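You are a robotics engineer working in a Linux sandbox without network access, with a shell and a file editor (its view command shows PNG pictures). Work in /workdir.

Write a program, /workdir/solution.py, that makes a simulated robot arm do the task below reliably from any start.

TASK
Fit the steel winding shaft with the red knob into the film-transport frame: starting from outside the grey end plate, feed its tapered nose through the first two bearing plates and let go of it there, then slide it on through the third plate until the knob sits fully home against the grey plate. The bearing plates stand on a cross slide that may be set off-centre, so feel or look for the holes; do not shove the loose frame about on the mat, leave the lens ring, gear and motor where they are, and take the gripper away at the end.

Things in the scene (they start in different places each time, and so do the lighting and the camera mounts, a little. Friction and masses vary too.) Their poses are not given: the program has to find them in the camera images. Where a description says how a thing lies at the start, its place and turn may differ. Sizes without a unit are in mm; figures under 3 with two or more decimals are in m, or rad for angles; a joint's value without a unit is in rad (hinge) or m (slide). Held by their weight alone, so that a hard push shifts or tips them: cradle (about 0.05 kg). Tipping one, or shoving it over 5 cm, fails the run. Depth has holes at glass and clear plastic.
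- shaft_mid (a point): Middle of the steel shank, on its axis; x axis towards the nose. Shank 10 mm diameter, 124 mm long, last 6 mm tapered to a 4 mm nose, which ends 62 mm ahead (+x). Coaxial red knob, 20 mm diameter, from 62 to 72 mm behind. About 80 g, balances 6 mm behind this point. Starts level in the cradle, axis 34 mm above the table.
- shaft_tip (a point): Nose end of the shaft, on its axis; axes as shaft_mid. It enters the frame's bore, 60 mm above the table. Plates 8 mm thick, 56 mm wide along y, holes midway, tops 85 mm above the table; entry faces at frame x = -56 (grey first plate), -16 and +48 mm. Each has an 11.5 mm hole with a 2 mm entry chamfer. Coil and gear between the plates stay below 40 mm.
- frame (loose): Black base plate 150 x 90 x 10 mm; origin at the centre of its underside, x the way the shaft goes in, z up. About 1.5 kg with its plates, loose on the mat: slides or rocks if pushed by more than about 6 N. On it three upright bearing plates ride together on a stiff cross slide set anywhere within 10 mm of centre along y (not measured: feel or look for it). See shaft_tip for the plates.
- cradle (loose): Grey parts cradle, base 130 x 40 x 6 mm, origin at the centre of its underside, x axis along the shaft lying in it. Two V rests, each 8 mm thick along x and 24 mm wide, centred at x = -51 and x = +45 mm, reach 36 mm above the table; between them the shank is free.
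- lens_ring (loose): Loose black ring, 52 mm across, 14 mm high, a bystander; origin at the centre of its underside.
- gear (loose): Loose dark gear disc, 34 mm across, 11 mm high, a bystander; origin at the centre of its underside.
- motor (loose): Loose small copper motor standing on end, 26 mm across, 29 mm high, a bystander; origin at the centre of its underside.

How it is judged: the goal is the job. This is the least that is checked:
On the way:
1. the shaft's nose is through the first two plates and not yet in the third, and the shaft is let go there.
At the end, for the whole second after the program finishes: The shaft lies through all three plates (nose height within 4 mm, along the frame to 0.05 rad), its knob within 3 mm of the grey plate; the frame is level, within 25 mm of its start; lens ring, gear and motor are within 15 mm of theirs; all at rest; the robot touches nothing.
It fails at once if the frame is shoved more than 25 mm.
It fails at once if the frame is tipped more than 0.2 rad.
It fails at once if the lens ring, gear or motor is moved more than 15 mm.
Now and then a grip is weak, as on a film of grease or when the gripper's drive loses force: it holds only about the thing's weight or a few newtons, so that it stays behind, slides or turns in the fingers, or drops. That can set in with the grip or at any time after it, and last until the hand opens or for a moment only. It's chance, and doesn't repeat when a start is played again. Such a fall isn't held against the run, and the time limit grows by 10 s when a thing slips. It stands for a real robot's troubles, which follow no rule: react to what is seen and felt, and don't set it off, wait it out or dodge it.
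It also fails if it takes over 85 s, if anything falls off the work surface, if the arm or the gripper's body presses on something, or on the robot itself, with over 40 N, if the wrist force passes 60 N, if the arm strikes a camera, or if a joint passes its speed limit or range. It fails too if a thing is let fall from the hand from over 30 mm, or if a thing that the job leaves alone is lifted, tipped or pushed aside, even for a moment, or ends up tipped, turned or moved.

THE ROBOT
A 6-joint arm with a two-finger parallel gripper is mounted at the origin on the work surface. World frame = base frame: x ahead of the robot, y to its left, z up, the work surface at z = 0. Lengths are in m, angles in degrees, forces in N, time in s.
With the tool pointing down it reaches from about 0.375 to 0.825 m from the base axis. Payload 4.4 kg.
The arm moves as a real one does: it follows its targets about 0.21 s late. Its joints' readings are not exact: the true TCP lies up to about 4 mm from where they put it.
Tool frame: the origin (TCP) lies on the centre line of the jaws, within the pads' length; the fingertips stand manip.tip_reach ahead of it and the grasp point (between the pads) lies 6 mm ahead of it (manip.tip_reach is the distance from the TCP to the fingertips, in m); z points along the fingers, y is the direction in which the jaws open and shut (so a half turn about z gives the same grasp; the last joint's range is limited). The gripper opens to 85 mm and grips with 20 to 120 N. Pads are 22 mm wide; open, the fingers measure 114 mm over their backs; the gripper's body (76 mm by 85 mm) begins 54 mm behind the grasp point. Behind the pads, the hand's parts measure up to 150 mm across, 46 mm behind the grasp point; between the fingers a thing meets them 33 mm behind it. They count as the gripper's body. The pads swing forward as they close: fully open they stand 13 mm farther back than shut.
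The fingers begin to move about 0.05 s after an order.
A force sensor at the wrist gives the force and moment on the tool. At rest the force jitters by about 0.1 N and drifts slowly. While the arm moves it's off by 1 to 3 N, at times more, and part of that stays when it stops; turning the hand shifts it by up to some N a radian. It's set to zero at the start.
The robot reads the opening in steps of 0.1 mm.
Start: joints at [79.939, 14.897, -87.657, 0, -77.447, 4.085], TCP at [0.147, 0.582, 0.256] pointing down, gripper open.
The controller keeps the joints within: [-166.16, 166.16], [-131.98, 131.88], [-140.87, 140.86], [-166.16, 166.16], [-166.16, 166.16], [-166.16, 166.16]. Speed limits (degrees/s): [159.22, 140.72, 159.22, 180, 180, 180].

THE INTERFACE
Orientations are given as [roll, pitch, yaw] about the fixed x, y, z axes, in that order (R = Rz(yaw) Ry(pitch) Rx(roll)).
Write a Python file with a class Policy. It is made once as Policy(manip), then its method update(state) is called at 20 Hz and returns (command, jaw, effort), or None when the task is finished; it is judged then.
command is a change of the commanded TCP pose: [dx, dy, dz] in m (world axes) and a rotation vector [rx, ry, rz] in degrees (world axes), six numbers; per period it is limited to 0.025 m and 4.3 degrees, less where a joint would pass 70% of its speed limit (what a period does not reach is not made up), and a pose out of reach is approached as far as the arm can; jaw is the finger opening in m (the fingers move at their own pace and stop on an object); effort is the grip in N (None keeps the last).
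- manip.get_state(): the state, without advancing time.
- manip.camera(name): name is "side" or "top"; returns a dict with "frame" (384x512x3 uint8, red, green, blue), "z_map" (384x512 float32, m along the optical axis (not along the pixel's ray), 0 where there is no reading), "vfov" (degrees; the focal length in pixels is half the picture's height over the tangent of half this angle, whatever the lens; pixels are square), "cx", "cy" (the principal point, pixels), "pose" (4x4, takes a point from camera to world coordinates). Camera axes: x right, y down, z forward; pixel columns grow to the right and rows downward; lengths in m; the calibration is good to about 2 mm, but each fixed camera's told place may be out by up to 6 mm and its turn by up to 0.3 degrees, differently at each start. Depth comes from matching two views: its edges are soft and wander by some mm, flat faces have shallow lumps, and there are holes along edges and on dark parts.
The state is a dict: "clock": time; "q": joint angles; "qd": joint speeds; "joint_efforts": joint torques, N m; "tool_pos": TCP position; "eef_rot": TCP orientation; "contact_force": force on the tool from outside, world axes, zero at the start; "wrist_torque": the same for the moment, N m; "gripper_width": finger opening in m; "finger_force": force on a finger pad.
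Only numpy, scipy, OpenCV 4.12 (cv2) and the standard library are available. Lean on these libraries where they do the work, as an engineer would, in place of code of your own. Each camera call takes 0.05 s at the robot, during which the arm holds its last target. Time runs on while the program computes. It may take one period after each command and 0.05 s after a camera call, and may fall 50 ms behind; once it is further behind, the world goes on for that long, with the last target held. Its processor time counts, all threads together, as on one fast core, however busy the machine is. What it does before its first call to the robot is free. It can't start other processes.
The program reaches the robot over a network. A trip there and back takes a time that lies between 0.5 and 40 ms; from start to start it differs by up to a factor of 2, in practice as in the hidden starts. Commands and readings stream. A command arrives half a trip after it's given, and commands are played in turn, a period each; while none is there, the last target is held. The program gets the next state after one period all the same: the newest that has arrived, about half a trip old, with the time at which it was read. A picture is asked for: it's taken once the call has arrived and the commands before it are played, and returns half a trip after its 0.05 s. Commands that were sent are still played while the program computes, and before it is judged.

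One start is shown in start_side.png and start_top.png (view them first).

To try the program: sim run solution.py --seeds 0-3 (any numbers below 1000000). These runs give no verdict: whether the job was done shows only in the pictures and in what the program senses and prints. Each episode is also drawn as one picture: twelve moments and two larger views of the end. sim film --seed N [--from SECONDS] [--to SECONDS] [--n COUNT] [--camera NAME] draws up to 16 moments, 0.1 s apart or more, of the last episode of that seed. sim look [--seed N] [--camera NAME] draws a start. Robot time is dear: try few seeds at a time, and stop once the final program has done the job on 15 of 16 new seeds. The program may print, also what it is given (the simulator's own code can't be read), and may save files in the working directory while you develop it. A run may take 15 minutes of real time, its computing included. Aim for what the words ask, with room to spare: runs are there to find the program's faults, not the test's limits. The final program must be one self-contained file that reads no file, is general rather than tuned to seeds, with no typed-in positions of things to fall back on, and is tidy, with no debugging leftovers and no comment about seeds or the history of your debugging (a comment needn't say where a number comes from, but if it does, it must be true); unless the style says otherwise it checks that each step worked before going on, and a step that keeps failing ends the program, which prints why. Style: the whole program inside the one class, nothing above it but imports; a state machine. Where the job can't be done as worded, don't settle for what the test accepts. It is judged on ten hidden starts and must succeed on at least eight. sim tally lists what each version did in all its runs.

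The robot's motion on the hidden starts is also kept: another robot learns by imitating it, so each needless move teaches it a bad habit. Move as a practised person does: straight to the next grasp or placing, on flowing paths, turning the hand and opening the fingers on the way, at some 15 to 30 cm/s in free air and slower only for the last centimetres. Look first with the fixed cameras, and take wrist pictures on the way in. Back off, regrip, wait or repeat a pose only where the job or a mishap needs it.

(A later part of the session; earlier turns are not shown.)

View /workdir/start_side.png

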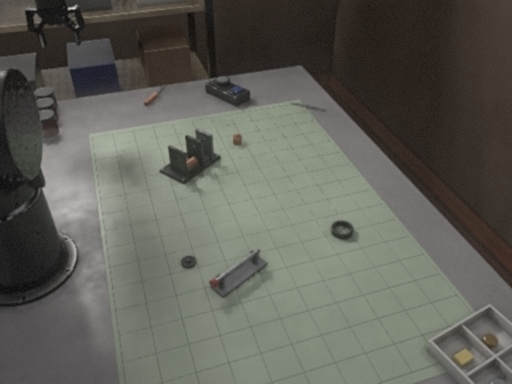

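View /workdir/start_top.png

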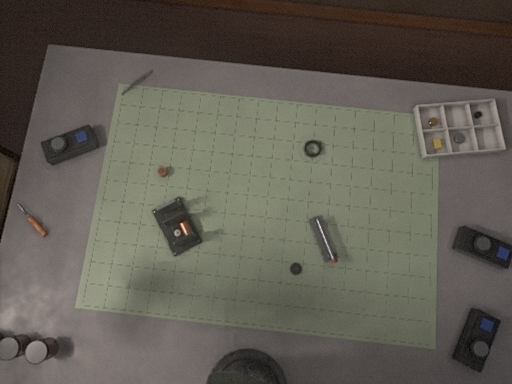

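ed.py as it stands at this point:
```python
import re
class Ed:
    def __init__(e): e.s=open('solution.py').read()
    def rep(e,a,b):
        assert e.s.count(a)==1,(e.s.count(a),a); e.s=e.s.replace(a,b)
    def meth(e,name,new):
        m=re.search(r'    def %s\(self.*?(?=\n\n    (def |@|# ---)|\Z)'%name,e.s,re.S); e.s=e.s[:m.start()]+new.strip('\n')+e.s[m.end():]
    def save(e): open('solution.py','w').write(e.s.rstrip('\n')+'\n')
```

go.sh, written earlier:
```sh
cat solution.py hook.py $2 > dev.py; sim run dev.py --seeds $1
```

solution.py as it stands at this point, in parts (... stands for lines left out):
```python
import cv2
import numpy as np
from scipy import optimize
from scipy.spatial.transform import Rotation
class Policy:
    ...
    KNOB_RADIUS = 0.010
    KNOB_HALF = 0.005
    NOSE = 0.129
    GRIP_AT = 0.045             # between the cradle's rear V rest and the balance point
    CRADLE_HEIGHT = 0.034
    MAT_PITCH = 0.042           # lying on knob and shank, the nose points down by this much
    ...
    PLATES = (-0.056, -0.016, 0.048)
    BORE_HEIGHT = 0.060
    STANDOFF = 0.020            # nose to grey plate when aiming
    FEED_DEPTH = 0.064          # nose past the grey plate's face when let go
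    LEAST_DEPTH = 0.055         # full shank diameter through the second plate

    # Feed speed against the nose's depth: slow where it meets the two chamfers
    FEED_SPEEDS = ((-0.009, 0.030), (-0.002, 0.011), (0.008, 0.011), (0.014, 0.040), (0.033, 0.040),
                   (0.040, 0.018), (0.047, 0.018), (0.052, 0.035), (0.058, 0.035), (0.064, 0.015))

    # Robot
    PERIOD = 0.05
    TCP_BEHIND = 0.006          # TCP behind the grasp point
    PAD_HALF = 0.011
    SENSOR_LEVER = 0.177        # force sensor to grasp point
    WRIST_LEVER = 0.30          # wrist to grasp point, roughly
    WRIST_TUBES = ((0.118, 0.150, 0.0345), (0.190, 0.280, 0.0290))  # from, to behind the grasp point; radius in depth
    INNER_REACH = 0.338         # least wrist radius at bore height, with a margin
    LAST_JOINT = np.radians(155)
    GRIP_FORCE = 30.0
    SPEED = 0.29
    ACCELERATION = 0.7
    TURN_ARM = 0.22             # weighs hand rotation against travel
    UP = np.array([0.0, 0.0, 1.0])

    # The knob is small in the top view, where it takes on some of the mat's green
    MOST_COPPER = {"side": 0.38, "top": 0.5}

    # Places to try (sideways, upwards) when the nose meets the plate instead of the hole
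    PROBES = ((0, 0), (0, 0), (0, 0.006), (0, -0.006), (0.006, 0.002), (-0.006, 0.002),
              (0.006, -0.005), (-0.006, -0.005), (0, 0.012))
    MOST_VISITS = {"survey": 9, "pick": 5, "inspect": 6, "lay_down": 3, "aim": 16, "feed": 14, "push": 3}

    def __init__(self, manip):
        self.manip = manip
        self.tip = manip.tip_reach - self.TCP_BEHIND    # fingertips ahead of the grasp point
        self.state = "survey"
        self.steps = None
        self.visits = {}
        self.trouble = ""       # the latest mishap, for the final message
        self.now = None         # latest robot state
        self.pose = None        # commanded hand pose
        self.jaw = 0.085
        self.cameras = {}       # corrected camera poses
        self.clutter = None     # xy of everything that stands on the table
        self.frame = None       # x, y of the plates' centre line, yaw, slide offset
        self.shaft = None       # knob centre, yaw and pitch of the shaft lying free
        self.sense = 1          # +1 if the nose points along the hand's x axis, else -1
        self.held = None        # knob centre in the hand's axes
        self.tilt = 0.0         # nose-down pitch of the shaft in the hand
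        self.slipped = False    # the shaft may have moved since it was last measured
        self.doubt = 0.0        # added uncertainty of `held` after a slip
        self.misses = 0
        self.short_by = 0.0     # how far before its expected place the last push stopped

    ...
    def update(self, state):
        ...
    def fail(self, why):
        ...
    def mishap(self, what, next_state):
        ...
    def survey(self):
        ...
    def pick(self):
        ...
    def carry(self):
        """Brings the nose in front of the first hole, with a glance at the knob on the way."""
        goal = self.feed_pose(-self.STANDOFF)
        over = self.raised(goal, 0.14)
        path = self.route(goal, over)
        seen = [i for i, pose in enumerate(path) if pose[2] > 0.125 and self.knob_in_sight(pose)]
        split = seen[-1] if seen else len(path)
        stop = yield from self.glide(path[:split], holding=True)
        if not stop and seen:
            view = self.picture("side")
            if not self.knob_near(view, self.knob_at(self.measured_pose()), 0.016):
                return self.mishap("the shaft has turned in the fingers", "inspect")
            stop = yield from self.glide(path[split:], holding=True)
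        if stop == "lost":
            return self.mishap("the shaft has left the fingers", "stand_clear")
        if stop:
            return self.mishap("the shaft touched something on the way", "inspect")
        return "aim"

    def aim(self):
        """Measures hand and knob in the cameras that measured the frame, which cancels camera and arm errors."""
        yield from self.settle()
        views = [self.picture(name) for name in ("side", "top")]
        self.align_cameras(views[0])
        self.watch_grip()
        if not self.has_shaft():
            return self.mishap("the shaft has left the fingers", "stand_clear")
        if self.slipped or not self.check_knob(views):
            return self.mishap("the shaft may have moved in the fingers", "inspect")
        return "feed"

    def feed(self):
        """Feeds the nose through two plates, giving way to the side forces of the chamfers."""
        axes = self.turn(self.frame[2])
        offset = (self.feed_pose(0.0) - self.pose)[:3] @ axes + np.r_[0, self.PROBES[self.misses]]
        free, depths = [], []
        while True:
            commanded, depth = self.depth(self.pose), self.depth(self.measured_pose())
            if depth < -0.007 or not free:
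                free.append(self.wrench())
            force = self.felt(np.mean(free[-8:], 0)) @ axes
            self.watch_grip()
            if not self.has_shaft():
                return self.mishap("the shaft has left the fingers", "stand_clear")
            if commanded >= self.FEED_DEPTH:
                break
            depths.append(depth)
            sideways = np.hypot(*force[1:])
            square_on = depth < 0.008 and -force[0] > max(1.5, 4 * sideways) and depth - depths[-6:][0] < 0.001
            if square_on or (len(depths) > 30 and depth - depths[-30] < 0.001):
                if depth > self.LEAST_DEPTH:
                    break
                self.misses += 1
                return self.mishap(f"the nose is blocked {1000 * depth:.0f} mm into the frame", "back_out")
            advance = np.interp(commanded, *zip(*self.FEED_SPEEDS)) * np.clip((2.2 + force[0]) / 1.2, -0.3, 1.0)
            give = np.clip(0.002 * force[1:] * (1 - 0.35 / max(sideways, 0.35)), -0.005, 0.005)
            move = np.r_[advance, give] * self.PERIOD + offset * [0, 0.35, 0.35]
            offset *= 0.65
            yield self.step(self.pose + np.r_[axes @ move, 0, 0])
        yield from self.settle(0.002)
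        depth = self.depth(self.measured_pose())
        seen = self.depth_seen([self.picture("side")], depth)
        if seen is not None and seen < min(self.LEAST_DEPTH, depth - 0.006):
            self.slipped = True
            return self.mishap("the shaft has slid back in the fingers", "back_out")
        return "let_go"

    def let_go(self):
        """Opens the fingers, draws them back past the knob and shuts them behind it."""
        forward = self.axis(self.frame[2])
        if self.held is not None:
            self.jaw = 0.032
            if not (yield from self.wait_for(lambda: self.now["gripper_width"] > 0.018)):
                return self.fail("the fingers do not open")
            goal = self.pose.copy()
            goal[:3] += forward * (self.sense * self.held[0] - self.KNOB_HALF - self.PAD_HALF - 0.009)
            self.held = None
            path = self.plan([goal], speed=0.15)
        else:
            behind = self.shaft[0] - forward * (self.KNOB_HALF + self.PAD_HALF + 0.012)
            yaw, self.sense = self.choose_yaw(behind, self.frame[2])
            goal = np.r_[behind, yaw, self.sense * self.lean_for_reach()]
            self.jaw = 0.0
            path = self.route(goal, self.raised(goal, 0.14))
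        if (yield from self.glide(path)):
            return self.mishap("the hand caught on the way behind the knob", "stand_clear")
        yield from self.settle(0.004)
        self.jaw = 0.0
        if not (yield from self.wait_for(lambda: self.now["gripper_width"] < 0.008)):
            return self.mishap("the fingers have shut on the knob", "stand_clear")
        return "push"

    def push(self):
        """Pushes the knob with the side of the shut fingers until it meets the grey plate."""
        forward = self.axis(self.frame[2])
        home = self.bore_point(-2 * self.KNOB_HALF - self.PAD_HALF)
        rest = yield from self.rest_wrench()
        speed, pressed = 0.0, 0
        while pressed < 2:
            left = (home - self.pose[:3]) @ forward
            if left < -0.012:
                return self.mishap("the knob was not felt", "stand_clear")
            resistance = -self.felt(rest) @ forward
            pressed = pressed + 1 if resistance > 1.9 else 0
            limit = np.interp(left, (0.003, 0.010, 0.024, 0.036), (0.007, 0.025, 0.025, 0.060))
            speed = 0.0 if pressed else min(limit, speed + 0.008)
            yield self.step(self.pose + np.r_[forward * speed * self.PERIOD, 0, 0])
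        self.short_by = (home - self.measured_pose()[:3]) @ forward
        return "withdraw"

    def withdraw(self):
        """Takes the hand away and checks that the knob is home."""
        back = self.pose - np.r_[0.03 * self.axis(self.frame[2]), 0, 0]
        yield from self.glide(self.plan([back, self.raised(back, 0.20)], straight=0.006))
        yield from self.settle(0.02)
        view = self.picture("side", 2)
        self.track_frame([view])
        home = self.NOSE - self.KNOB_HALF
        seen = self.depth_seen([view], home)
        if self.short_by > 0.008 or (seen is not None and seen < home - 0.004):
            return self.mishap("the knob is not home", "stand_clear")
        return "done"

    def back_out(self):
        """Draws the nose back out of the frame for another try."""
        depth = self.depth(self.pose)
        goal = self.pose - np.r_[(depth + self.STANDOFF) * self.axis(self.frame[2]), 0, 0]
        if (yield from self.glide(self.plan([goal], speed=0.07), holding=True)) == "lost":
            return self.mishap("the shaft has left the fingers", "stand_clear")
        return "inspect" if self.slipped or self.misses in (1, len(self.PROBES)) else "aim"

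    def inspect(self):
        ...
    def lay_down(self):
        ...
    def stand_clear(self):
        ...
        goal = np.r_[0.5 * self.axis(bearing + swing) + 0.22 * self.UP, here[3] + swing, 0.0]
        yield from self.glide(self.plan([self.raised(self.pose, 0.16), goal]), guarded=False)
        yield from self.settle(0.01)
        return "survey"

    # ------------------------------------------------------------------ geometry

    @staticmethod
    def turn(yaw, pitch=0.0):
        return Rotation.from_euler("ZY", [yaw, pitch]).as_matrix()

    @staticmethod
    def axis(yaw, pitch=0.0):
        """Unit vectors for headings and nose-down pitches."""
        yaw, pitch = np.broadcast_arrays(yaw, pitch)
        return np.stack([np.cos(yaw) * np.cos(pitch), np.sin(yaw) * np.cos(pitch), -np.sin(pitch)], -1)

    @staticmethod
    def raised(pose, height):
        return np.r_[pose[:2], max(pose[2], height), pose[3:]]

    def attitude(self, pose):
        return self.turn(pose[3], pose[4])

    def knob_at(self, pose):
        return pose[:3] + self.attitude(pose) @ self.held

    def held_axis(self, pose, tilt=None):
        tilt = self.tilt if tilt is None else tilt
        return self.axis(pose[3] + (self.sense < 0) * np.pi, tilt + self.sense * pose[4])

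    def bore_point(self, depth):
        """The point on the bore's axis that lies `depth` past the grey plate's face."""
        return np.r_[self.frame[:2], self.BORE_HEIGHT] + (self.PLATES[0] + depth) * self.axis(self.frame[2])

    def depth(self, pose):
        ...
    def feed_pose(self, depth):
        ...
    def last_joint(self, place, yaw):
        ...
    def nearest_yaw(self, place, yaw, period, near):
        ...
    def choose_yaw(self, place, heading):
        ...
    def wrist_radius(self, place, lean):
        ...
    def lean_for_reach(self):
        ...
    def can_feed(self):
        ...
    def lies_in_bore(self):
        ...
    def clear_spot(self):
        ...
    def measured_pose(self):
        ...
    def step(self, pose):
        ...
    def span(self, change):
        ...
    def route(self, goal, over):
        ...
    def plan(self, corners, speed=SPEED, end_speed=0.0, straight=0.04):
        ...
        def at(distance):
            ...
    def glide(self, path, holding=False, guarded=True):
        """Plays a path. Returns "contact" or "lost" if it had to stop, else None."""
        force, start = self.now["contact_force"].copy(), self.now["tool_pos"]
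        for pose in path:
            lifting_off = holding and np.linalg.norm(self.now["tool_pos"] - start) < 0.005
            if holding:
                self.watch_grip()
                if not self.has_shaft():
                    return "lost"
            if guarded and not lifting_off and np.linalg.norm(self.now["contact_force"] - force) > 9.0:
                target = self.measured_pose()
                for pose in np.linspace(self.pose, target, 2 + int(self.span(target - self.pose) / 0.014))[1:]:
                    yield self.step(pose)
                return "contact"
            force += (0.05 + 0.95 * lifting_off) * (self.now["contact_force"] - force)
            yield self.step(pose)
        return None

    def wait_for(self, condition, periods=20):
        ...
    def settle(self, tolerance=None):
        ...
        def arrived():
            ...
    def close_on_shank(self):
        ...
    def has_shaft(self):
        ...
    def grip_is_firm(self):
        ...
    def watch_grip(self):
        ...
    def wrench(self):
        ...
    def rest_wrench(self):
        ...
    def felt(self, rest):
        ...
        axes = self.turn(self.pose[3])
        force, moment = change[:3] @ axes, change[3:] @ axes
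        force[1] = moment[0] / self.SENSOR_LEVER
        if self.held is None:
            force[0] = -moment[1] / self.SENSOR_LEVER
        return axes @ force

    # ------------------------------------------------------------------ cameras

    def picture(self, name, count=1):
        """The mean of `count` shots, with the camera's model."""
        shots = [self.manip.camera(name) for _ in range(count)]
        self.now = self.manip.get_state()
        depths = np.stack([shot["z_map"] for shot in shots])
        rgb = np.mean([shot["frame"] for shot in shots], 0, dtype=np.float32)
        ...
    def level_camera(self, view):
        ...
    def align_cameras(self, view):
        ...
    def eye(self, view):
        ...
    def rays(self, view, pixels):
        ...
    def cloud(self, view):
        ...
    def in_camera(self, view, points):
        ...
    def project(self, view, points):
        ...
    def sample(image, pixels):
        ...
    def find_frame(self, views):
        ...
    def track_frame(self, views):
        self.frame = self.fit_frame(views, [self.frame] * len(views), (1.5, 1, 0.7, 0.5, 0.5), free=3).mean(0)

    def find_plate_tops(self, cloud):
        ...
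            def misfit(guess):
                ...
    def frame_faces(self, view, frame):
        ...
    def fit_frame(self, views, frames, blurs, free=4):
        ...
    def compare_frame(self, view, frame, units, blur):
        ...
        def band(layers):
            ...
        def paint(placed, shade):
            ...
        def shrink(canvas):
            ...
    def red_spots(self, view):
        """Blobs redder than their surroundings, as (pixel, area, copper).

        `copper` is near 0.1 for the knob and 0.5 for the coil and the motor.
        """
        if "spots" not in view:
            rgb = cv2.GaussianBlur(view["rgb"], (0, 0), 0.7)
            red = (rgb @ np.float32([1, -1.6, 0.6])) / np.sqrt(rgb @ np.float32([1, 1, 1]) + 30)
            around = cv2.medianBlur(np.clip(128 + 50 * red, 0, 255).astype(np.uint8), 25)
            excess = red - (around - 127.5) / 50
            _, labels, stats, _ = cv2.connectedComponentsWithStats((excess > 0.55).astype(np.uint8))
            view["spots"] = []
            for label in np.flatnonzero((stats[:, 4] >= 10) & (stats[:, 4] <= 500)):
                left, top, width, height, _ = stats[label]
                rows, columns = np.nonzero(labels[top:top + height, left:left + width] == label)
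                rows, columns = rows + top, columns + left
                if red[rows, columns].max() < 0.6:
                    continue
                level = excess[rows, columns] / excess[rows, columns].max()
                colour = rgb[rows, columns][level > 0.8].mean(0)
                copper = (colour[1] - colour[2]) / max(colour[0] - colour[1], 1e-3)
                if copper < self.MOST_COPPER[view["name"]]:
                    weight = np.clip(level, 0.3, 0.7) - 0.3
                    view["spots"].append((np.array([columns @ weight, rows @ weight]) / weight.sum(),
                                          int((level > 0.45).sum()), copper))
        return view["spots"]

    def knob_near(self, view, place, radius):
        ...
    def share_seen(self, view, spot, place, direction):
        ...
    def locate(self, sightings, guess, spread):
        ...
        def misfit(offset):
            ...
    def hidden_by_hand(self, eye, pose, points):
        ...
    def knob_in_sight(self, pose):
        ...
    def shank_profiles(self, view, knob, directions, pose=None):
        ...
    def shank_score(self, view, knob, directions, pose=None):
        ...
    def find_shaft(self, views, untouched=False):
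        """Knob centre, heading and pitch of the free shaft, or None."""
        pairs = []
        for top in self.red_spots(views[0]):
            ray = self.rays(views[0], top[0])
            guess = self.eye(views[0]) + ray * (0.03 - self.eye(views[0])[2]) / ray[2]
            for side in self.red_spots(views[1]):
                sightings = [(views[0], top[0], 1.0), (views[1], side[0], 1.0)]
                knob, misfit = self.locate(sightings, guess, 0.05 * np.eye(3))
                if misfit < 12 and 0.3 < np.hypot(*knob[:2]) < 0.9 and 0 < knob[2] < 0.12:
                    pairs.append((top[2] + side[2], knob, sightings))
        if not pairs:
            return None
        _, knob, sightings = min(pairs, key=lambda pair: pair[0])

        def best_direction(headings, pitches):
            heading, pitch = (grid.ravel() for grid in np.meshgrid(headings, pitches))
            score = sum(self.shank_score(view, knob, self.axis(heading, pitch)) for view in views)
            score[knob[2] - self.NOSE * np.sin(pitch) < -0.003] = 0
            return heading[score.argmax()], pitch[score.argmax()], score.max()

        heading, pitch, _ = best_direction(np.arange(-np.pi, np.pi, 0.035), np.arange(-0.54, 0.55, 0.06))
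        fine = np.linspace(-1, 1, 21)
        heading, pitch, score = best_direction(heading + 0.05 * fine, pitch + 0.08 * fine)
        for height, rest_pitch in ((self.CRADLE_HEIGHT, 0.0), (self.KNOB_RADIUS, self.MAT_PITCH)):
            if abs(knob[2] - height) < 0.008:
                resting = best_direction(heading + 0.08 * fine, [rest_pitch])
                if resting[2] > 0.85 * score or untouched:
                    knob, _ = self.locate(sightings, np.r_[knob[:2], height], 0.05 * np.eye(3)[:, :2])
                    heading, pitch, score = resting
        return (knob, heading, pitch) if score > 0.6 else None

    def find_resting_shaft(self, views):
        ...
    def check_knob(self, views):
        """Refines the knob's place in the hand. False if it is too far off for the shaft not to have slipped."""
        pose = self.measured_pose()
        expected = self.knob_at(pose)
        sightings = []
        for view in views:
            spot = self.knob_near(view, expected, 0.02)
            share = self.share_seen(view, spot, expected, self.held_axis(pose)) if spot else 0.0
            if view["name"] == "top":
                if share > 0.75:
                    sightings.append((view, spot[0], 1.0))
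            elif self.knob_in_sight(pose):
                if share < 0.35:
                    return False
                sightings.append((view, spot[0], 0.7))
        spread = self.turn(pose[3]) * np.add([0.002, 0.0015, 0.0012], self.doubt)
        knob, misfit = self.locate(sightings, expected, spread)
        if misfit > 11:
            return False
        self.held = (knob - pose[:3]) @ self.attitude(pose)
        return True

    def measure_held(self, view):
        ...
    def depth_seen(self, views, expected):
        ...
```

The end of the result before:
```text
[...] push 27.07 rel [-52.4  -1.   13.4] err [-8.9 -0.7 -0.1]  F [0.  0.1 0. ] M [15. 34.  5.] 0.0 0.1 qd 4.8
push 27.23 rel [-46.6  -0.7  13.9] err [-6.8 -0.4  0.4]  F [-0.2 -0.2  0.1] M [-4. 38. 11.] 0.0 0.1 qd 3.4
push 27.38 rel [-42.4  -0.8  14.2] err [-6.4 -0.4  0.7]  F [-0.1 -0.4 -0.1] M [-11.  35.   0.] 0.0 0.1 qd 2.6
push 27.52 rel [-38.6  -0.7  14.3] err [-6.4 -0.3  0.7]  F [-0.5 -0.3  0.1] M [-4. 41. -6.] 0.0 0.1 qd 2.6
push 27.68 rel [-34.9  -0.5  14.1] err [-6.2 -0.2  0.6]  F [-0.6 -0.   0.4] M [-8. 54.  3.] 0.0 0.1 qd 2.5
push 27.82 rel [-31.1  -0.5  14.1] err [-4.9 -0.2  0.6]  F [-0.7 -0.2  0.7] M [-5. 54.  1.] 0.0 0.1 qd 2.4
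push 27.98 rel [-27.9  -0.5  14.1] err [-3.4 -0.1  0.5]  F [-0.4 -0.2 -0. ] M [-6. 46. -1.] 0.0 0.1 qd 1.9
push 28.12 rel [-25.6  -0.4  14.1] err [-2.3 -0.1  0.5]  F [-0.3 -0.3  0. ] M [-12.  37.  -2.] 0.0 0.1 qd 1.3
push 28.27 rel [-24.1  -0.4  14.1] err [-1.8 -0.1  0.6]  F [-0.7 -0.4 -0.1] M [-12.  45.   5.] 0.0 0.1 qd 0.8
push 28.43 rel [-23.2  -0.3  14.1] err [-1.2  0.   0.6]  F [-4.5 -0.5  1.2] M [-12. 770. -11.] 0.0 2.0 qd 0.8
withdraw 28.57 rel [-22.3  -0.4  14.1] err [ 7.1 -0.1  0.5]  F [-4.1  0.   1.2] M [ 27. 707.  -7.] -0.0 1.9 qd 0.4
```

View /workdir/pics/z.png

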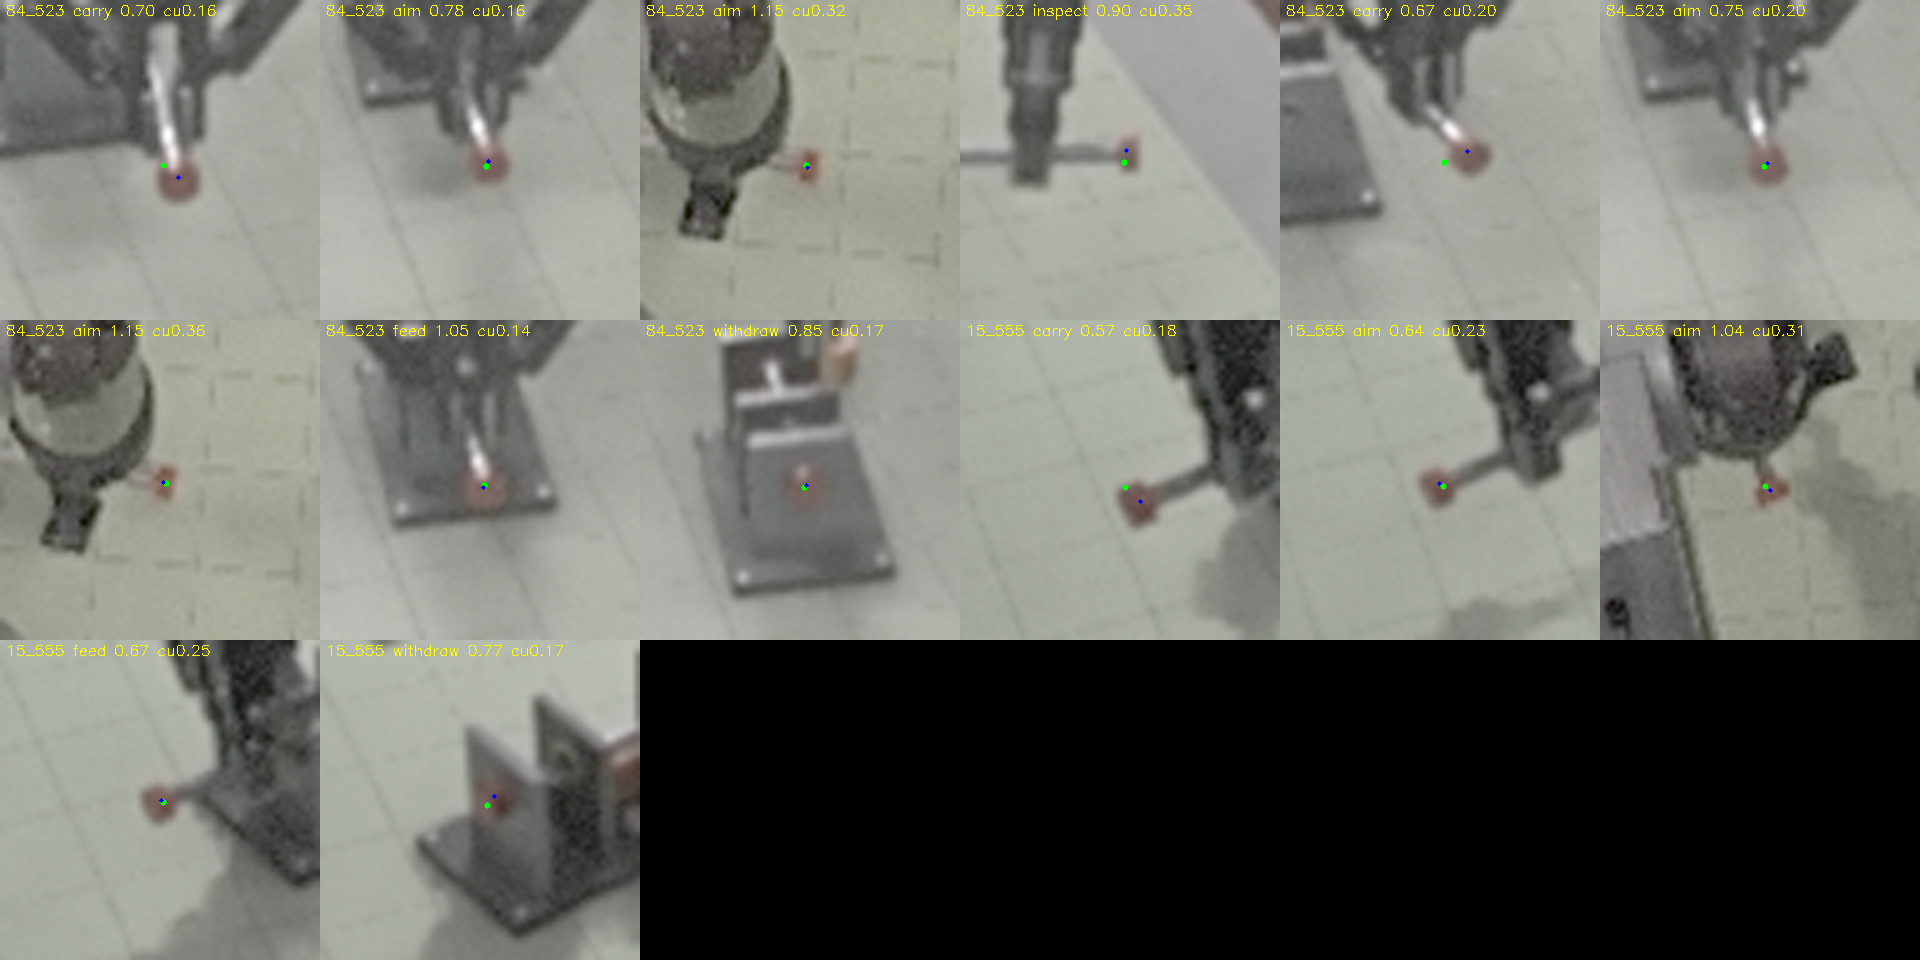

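```bash
cd /workdir; python3 -c "
import cv2,numpy as np
a=cv2.imread('pics/part_0_4.png');h,w=a.shape[0]//4,a.shape[1]//4
t=[cv2.resize(a[r*h+45:r*h+125,c*w+105:c*w+175],None,fx=4,fy=4,interpolation=cv2.INTER_CUBIC) for r in range(4) for c in range(4)]
cv2.imwrite('pics/z.png',(255*(np.vstack([np.hstack(t[k:k+5]) for k in (0,5,10)])/255)**.7).astype(np.uint8))"
```

View /workdir/pics/z.png

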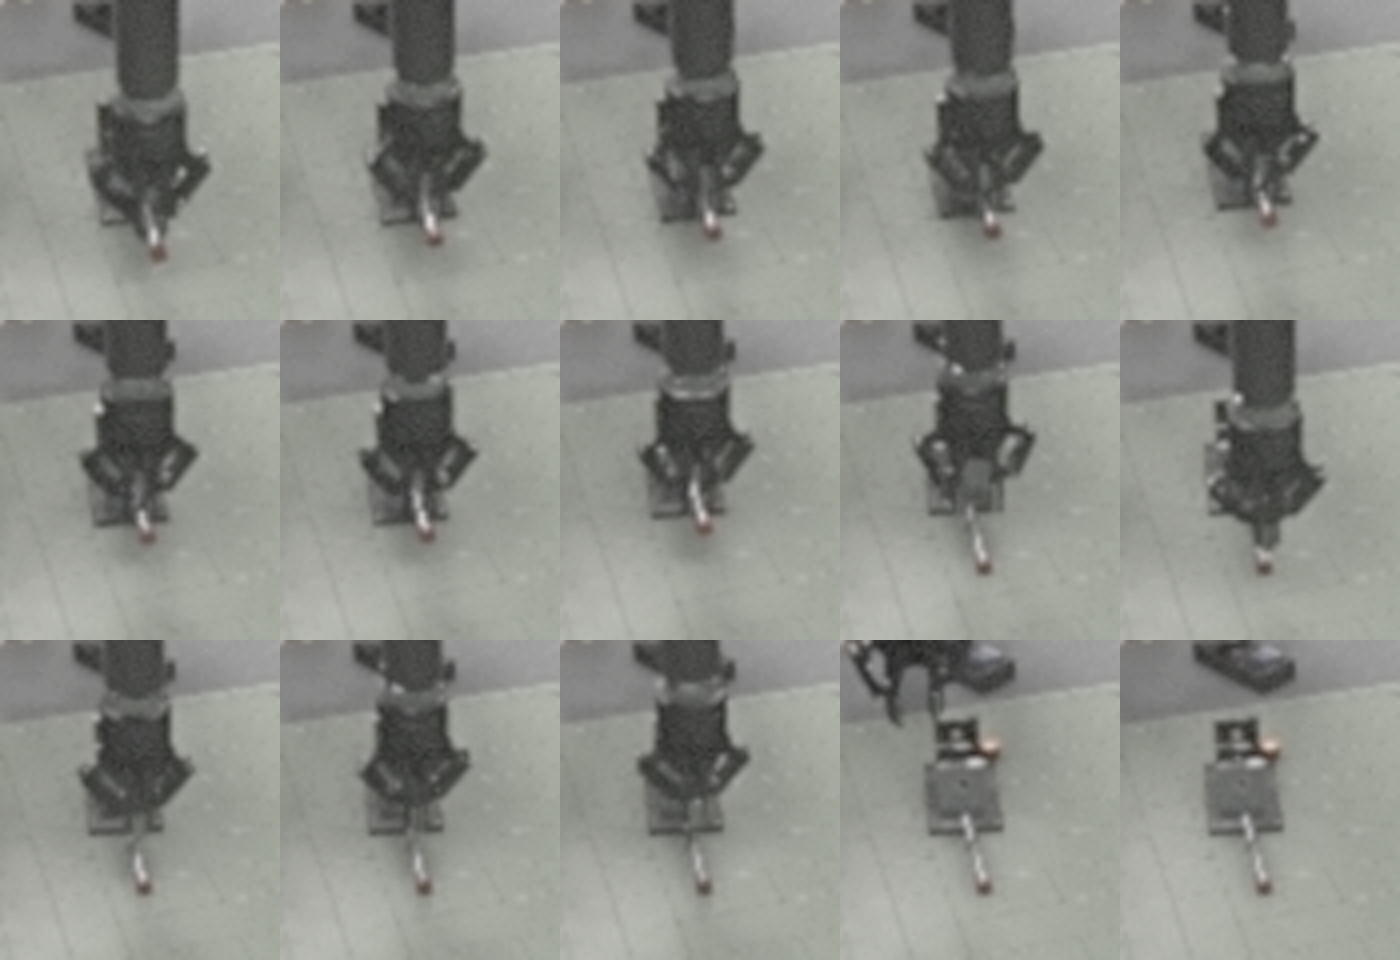

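```bash
cd /workdir; python3 - <<'E'
from ed import Ed
e=Ed()
e.meth('feed','''
    def feed(self):
        """Feeds the nose through two plates, giving way to what it feels, and never shoving the frame along."""
        axes = self.turn(self.frame[2])
        offset = ((self.feed_pose(0.0) - self.pose)[:3] @ axes + np.r_[0, self.PROBES[self.misses]]) * [0, 1, 1]
        free, depths = [], [self.depth(self.measured_pose())]
        speed, shoved, square_on = np.inf, 0.0, 0
        while self.depth(self.pose) < self.FEED_DEPTH:
            self.watch_grip()
            if not self.has_shaft():
                return self.mishap("the shaft has left the fingers", "stand_clear")
            depth = self.depth(self.measured_pose())
            if depth < -0.007 or not free:
                free.append(self.wrench())
            rest = np.mean(free[-8:], 0)
            force = self.felt(rest) @ axes
            resistance = -force[0]
            shoved += max(depth - depths[-1], 0.0) * (resistance > 2.5)
            square_on = square_on + 1 if resistance > max(1.8, 5 * np.hypot(*force[1:])) else 0
            depths.append(depth)
            if square_on >= 3 or shoved > 0.003 or (len(depths) > 30 and depth - depths[-30] < 0.001):
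                if depth > self.LEAST_DEPTH:
                    break
                if square_on >= 3 and depth < 0.015:
                    self.frame[:2] += depth * axes[:2, 0]       # that is where the plate's face is
                self.misses += 1
                return self.mishap(f"the nose is blocked {1000 * depth:.0f} mm into the frame", "back_out")
            limit = np.interp(self.depth(self.pose), *zip(*self.FEED_SPEEDS))
            speed = min(limit, 0.006 if resistance > 1.3 else speed + 0.0025)
            advance = speed * np.clip((2.4 - resistance) / 0.8, -0.5, 1.0)
            move = np.r_[advance, self.give(force[1:], 0.35, 0.002, 0.005)] * self.PERIOD + 0.35 * offset
            offset *= 0.65
            pose = self.pose + np.r_[axes @ move, 0, 0]
            yield self.step(self.swivel(pose, rest) if depth > 0.042 else pose)
        yield from self.settle(0.002)
        depth = self.depth(self.measured_pose())
        seen = self.depth_seen(self.picture("side" if self.knob_in_sight(self.pose) else "top"), depth)
        if seen is not None and seen < min(self.LEAST_DEPTH, depth - 0.006):
            self.slipped = True
            return self.mishap("the shaft has slid back in the fingers", "back_out")
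        return "let_go"
''')
e.rep('''    # ------------------------------------------------------------------ cameras
''','''    @staticmethod
    def give(load, dead_band, gain, most):
        """The speed with which to give way to a load."""
        size = max(np.linalg.norm(load), dead_band)
        return np.clip(gain * load * (1 - dead_band / size), -most, most)

    def swivel(self, pose, rest):
        """Turns a pose about the middle of the first two holes, giving way to the couple that binds the shaft."""
        pivot = self.bore_point(0.025)
        attitude = self.attitude(pose)
        sensor = pose[:3] + self.SENSOR_LEVER * attitude[:, 2]
        couple = (self.wrench() - rest)[3:] + np.cross(sensor - pivot, self.felt(rest))
        yaw = self.give(couple[2], 0.03, 0.2, 0.03) * self.PERIOD
        lean = self.give(couple @ attitude[:, 1], 0.07, 0.2, 0.03) * self.PERIOD
        turned = pose + np.r_[0, 0, 0, yaw, lean]
        turned[:3] = pivot + self.attitude(turned) @ attitude.T @ (pose[:3] - pivot)
        return turned

    # ------------------------------------------------------------------ cameras
''')
e.rep("""    FEED_SPEEDS = ((-0.009, 0.030), (-0.002, 0.011), (0.008, 0.011), (0.014, 0.040), (0.033, 0.040),
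                   (0.040, 0.018), (0.047, 0.018), (0.052, 0.035), (0.058, 0.035), (0.064, 0.015))
""","""    FEED_SPEEDS = ((-0.009, 0.030), (-0.002, 0.011), (0.010, 0.011), (0.014, 0.040), (0.033, 0.040),
                   (0.040, 0.018), (0.047, 0.018), (0.052, 0.035), (0.058, 0.035), (0.064, 0.015))
    # Push speed against the way left to go: slow at the third chamfer and where the knob lands
    PUSH_SPEEDS = ((0.002, 0.006), (0.009, 0.025), (0.024, 0.025), (0.032, 0.040))
""")
e.meth('push','''
    def push(self):
        """Pushes the knob with the side of the shut fingers until it meets the grey plate."""
        axes = self.turn(self.frame[2])
        home = self.bore_point(-2 * self.KNOB_HALF - self.PAD_HALF)
        rest = yield from self.rest_wrench()
        speed, pressed, shoved = 0.02, 0, 0.0
        self.short_by = (home - self.measured_pose()[:3]) @ axes[:, 0]
        while pressed < (2 if self.short_by < 0.006 else 12) and shoved < 0.004:
            left = (home - self.measured_pose()[:3]) @ axes[:, 0]
            if left < -0.012:
                return self.mishap("the knob was not felt", "stand_clear")
            force = self.felt(rest) @ axes
            resistance = -force[0]
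            pressed = pressed + 1 if resistance > 1.7 else 0
            shoved += max(self.short_by - left, 0.0) * (resistance > 2.5)
            self.short_by = left
            limit = np.interp((home - self.pose[:3]) @ axes[:, 0], *zip(*self.PUSH_SPEEDS))
            speed = 0.0 if pressed else min(limit, speed + 0.003)
            move = np.r_[speed, self.give(force[1:], 0.7, 0.001, 0.004)] * self.PERIOD
            yield self.step(self.pose + np.r_[axes @ move, 0, 0])
        return "withdraw"
''')
e.meth('withdraw','''
    def withdraw(self):
        """Takes the hand away and checks that the knob is home."""
        backward = np.r_[-self.axis(self.frame[2]), 0, 0]
        yield self.step(self.pose + 0.003 * backward)
        back = self.pose + 0.025 * backward
        yield from self.glide(self.plan([back, self.raised(back, 0.20)], straight=0.006))
        yield from self.settle(0.02)
        view = self.picture("side", 2)
        self.track_frame([view])
        home = self.NOSE - self.KNOB_HALF
        seen = self.depth_seen(view, home)
        if self.short_by > 0.006 or (seen is not None and seen < home - 0.005):
            return self.mishap("the knob is not home", "stand_clear")
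        return "done"
''')
e.meth('depth_seen','''
    def depth_seen(self, view, expected):
        """The nose's depth in the bore as told by the knob, or None if the knob is hidden."""
        forward = self.axis(self.frame[2])
        place = self.bore_point(expected - self.NOSE)
        spot = self.knob_near(view, place - 0.035 * forward, 0.055)
        if not spot or self.share_seen(view, spot, place, forward) < 0.45:
            return None
        knob, misfit = self.locate([(view, spot[0], 1.0)], place, self.turn(self.frame[2]) * [0.05, 0.002, 0.002])
        return expected + (knob - place) @ forward if misfit < 25 else None
''')
e.rep("self.jaw = 0.032","self.jaw = 0.040")
e.rep("(1.5, 1, 0.7, 0.5, 0.5), free=3","(2.5, 2, 1.5, 1, 0.7, 0.5), free=3")
e.rep('{"side": 0.38, "top": 0.5}','{"side": 0.44, "top": 0.52}')
e.rep('''                if copper < self.MOST_COPPER[view["name"]]:
                    weight = np.clip(level, 0.3, 0.7) - 0.3
                    view["spots"].append((np.array([columns @ weight, rows @ weight]) / weight.sum(),
                                          int((level > 0.45).sum()), copper))
''','''                weight = np.clip(level, 0.3, 0.7) - 0.3
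                pixel = np.array([columns @ weight, rows @ weight]) / weight.sum()
                known = any(np.linalg.norm(pixel - other) < 4 for other in self.other_reds.get(view["name"], ()))
                if -0.3 < copper < self.MOST_COPPER[view["name"]] and not known:
                    view["spots"].append((pixel, int((level > 0.45).sum()), copper))
''')
e.rep("        self.clutter = None ","        self.other_reds = {}    # per camera, the pixels of red things that are not the knob\n        self.clutter = None ")
e.rep("""        _, knob, sightings = min(pairs, key=lambda pair: pair[0])
""","""        _, knob, sightings = min(pairs, key=lambda pair: pair[0])
        if untouched:
            for view, pixel, _ in sightings:
                self.other_reds[view["name"]] = [spot[0] for spot in self.red_spots(view) if spot[0] is not pixel]
""")
e.rep("""                if misfit < 12 and 0.3 <""","""                knob_sized = self.share_seen(views[0], top, knob, self.UP) < 2.0
                if misfit < 12 and knob_sized and 0.3 <""")
e.rep("if share > 0.75:","if share > 0.85:")
e.rep('''                self.watch_grip()
                if not self.has_shaft():
                    return "lost"
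''','''                steady = not self.slipped
                self.watch_grip()
                if not self.has_shaft():
                    return "lost"
                if self.state == "carry" and steady and self.slipped:
                    return "slip"
''')
e.rep('''Returns "contact" or "lost" if''','''Returns "contact", "slip" or "lost" if''')
e.rep('''        if stop:
            return self.mishap("the shaft touched something on the way", "inspect")''','''        if stop:
            return self.mishap("the grip gave way" if stop == "slip" else "the shaft touched something", "inspect")''')
e.save()
E
sh go.sh 8-11
```

```text
seed 8: ran (21.69 s, 0.26 s of it while the program computed)
  peaks (forces smoothed over 0.04 s; joint_speed as a share of its limit): {'wrist_N': 2.71, 'joint_speed': 0.34}
  printed:
      align pick [-0.9  4. ]
      align aim [-1.  -0.3]
      aim True held [45.4  0.  -1.4] d [-0.  0.  0.] misfit 0.0 n 0 sight False
      depth exp 62.5 seen None short 0.0
      frame moved [-1.2  0.4  0.3]
      depth exp 124.0 seen None short -1.0
      id -175_492 pick@0.0 carry@5.7 aim@9.5 feed@9.9 let_go@14.3 push@15.8 withdraw@19.1 done@20.3
seed 9: ran (18.84 s, 0.81 s of it while the program computed)
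  peaks (forces smoothed over 0.04 s; joint_speed as a share of its limit): {'wrist_N': 2.65, 'joint_speed': 0.46}
  printed:
      align pick [-2.3 -2. ]
    6.7 s: the shaft has turned in the fingers
      align inspect [1.4 1. ]
      measure False [-46.    0.   -1.9] tilt 0.0->0.0
    8.2 s: the shaft cannot be made out in the fingers
      frame moved [-0.7 -0.1 -0.1]
    12.7 s: the shaft is not to be seen
      frame moved [-0.1 -0.  -0. ]
    14.6 s: the shaft is not to be seen
      frame moved [-0.  -0.1  0. ]
    15.6 s: the shaft is not to be seen
      frame moved [-0.  -0.  -0.1]
    16.0 s: the shaft is not to be seen
      frame moved [-0.   0.1 -0. ]
    16.4 s: the shaft is not to be seen
      frame moved [0.  0.1 0. ]
    16.7 s: the shaft is not to be seen
      frame moved [-0. -0. -0.]
    17.1 s: the shaft is not to be seen
      frame moved [0. 0. 0.]
    17.4 s: the shaft is not to be seen
    Stopped: 'survey' keeps failing (the shaft is not to be seen)
      id -58_653 pick@0.0 carry@5.2 inspect@6.6 lay_down@8.1 stand_clear@10.4 failed@17.5
seed 10: ran (19.44 s, 0.3 s of it while the program computed)
  peaks (forces smoothed over 0.04 s; joint_speed as a share of its limit): {'wrist_N': 3.38, 'joint_speed': 0.58}
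  printed:
      align pick [-0.6 -0.2]
      align aim [1.1 2.3]
      aim True held [-45.4   0.   -1.4] d [-1.2  0.9  0.1] misfit 2.8 n 1 sight False
      depth exp 63.3 seen 61.4 short 0.0
      frame moved [ 0.3 -1.5  0.1]
      depth exp 124.0 seen None short -0.6
      id -59_528 pick@0.0 carry@5.0 aim@7.6 feed@8.0 let_go@12.2 push@13.6 withdraw@16.8 done@18.0
seed 11: ran (39.41 s, 0.41 s of it while the program computed)
  peaks (forces smoothed over 0.04 s; joint_speed as a share of its limit): {'wrist_N': 4.19, 'joint_speed': 0.43}
  printed:
      align pick [-0.5  0.4]
    7.8 s: the shaft has turned in the fingers
      align inspect [1.2 1.2]
      measure False [-45.1  -0.   -1.5] tilt 0.0->0.0
    10.2 s: the shaft cannot be made out in the fingers
      frame moved [ 0.7 -1.9 -0.2]
      align pick [ 0.6 -3.3]
    19.8 s: the shaft has turned in the fingers
      align inspect [-0.7  3.4]
      measure True [-46.1   0.   -7.5] tilt 0.0->1.6
    24.0 s: the shaft has turned in the fingers
      align inspect [ 0.  -0.3]
      measure True [-46.2   0.   -7. ] tilt 1.6->0.6
    27.6 s: the shaft has turned in the fingers
      align inspect [-0.3 -0.2]
      measure True [-46.4  -0.   -7.2] tilt 0.6->0.6
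    30.9 s: the shaft has turned in the fingers
      align inspect [0.1 0.2]
      measure True [-46.4  -0.   -7.7] tilt 0.6->1.6
    34.5 s: the shaft has turned in the fingers
      align inspect [ 0.4 -0.2]
      measure True [-46.1   0.   -7.1] tilt 1.6->0.6
    38.1 s: the shaft has turned in the fingers
    Stopped: 'inspect' keeps failing (the shaft has turned in the fingers)
      id -56_590 pick@0.0 carry@5.6 inspect@7.8 lay_down@10.1 stand_clear@12.4 survey@14.5 pick@15.1 carry@17.9 inspect@19.7 carry@22.4 inspect@24.0 carry@26.1 inspect@27.5 carry@29.4 inspect@30.8 carry@32.9 inspect@34.5 carry@36.6 failed@38.0
seed 8 drawn, picture: /workdir/pics/film_20_8.png
seed 9 drawn, picture: /workdir/pics/film_20_9.png
seed 10 drawn, picture: /workdir/pics/film_20_10.png
seed 11 drawn, picture: /workdir/pics/film_20_11.png
4 run
```

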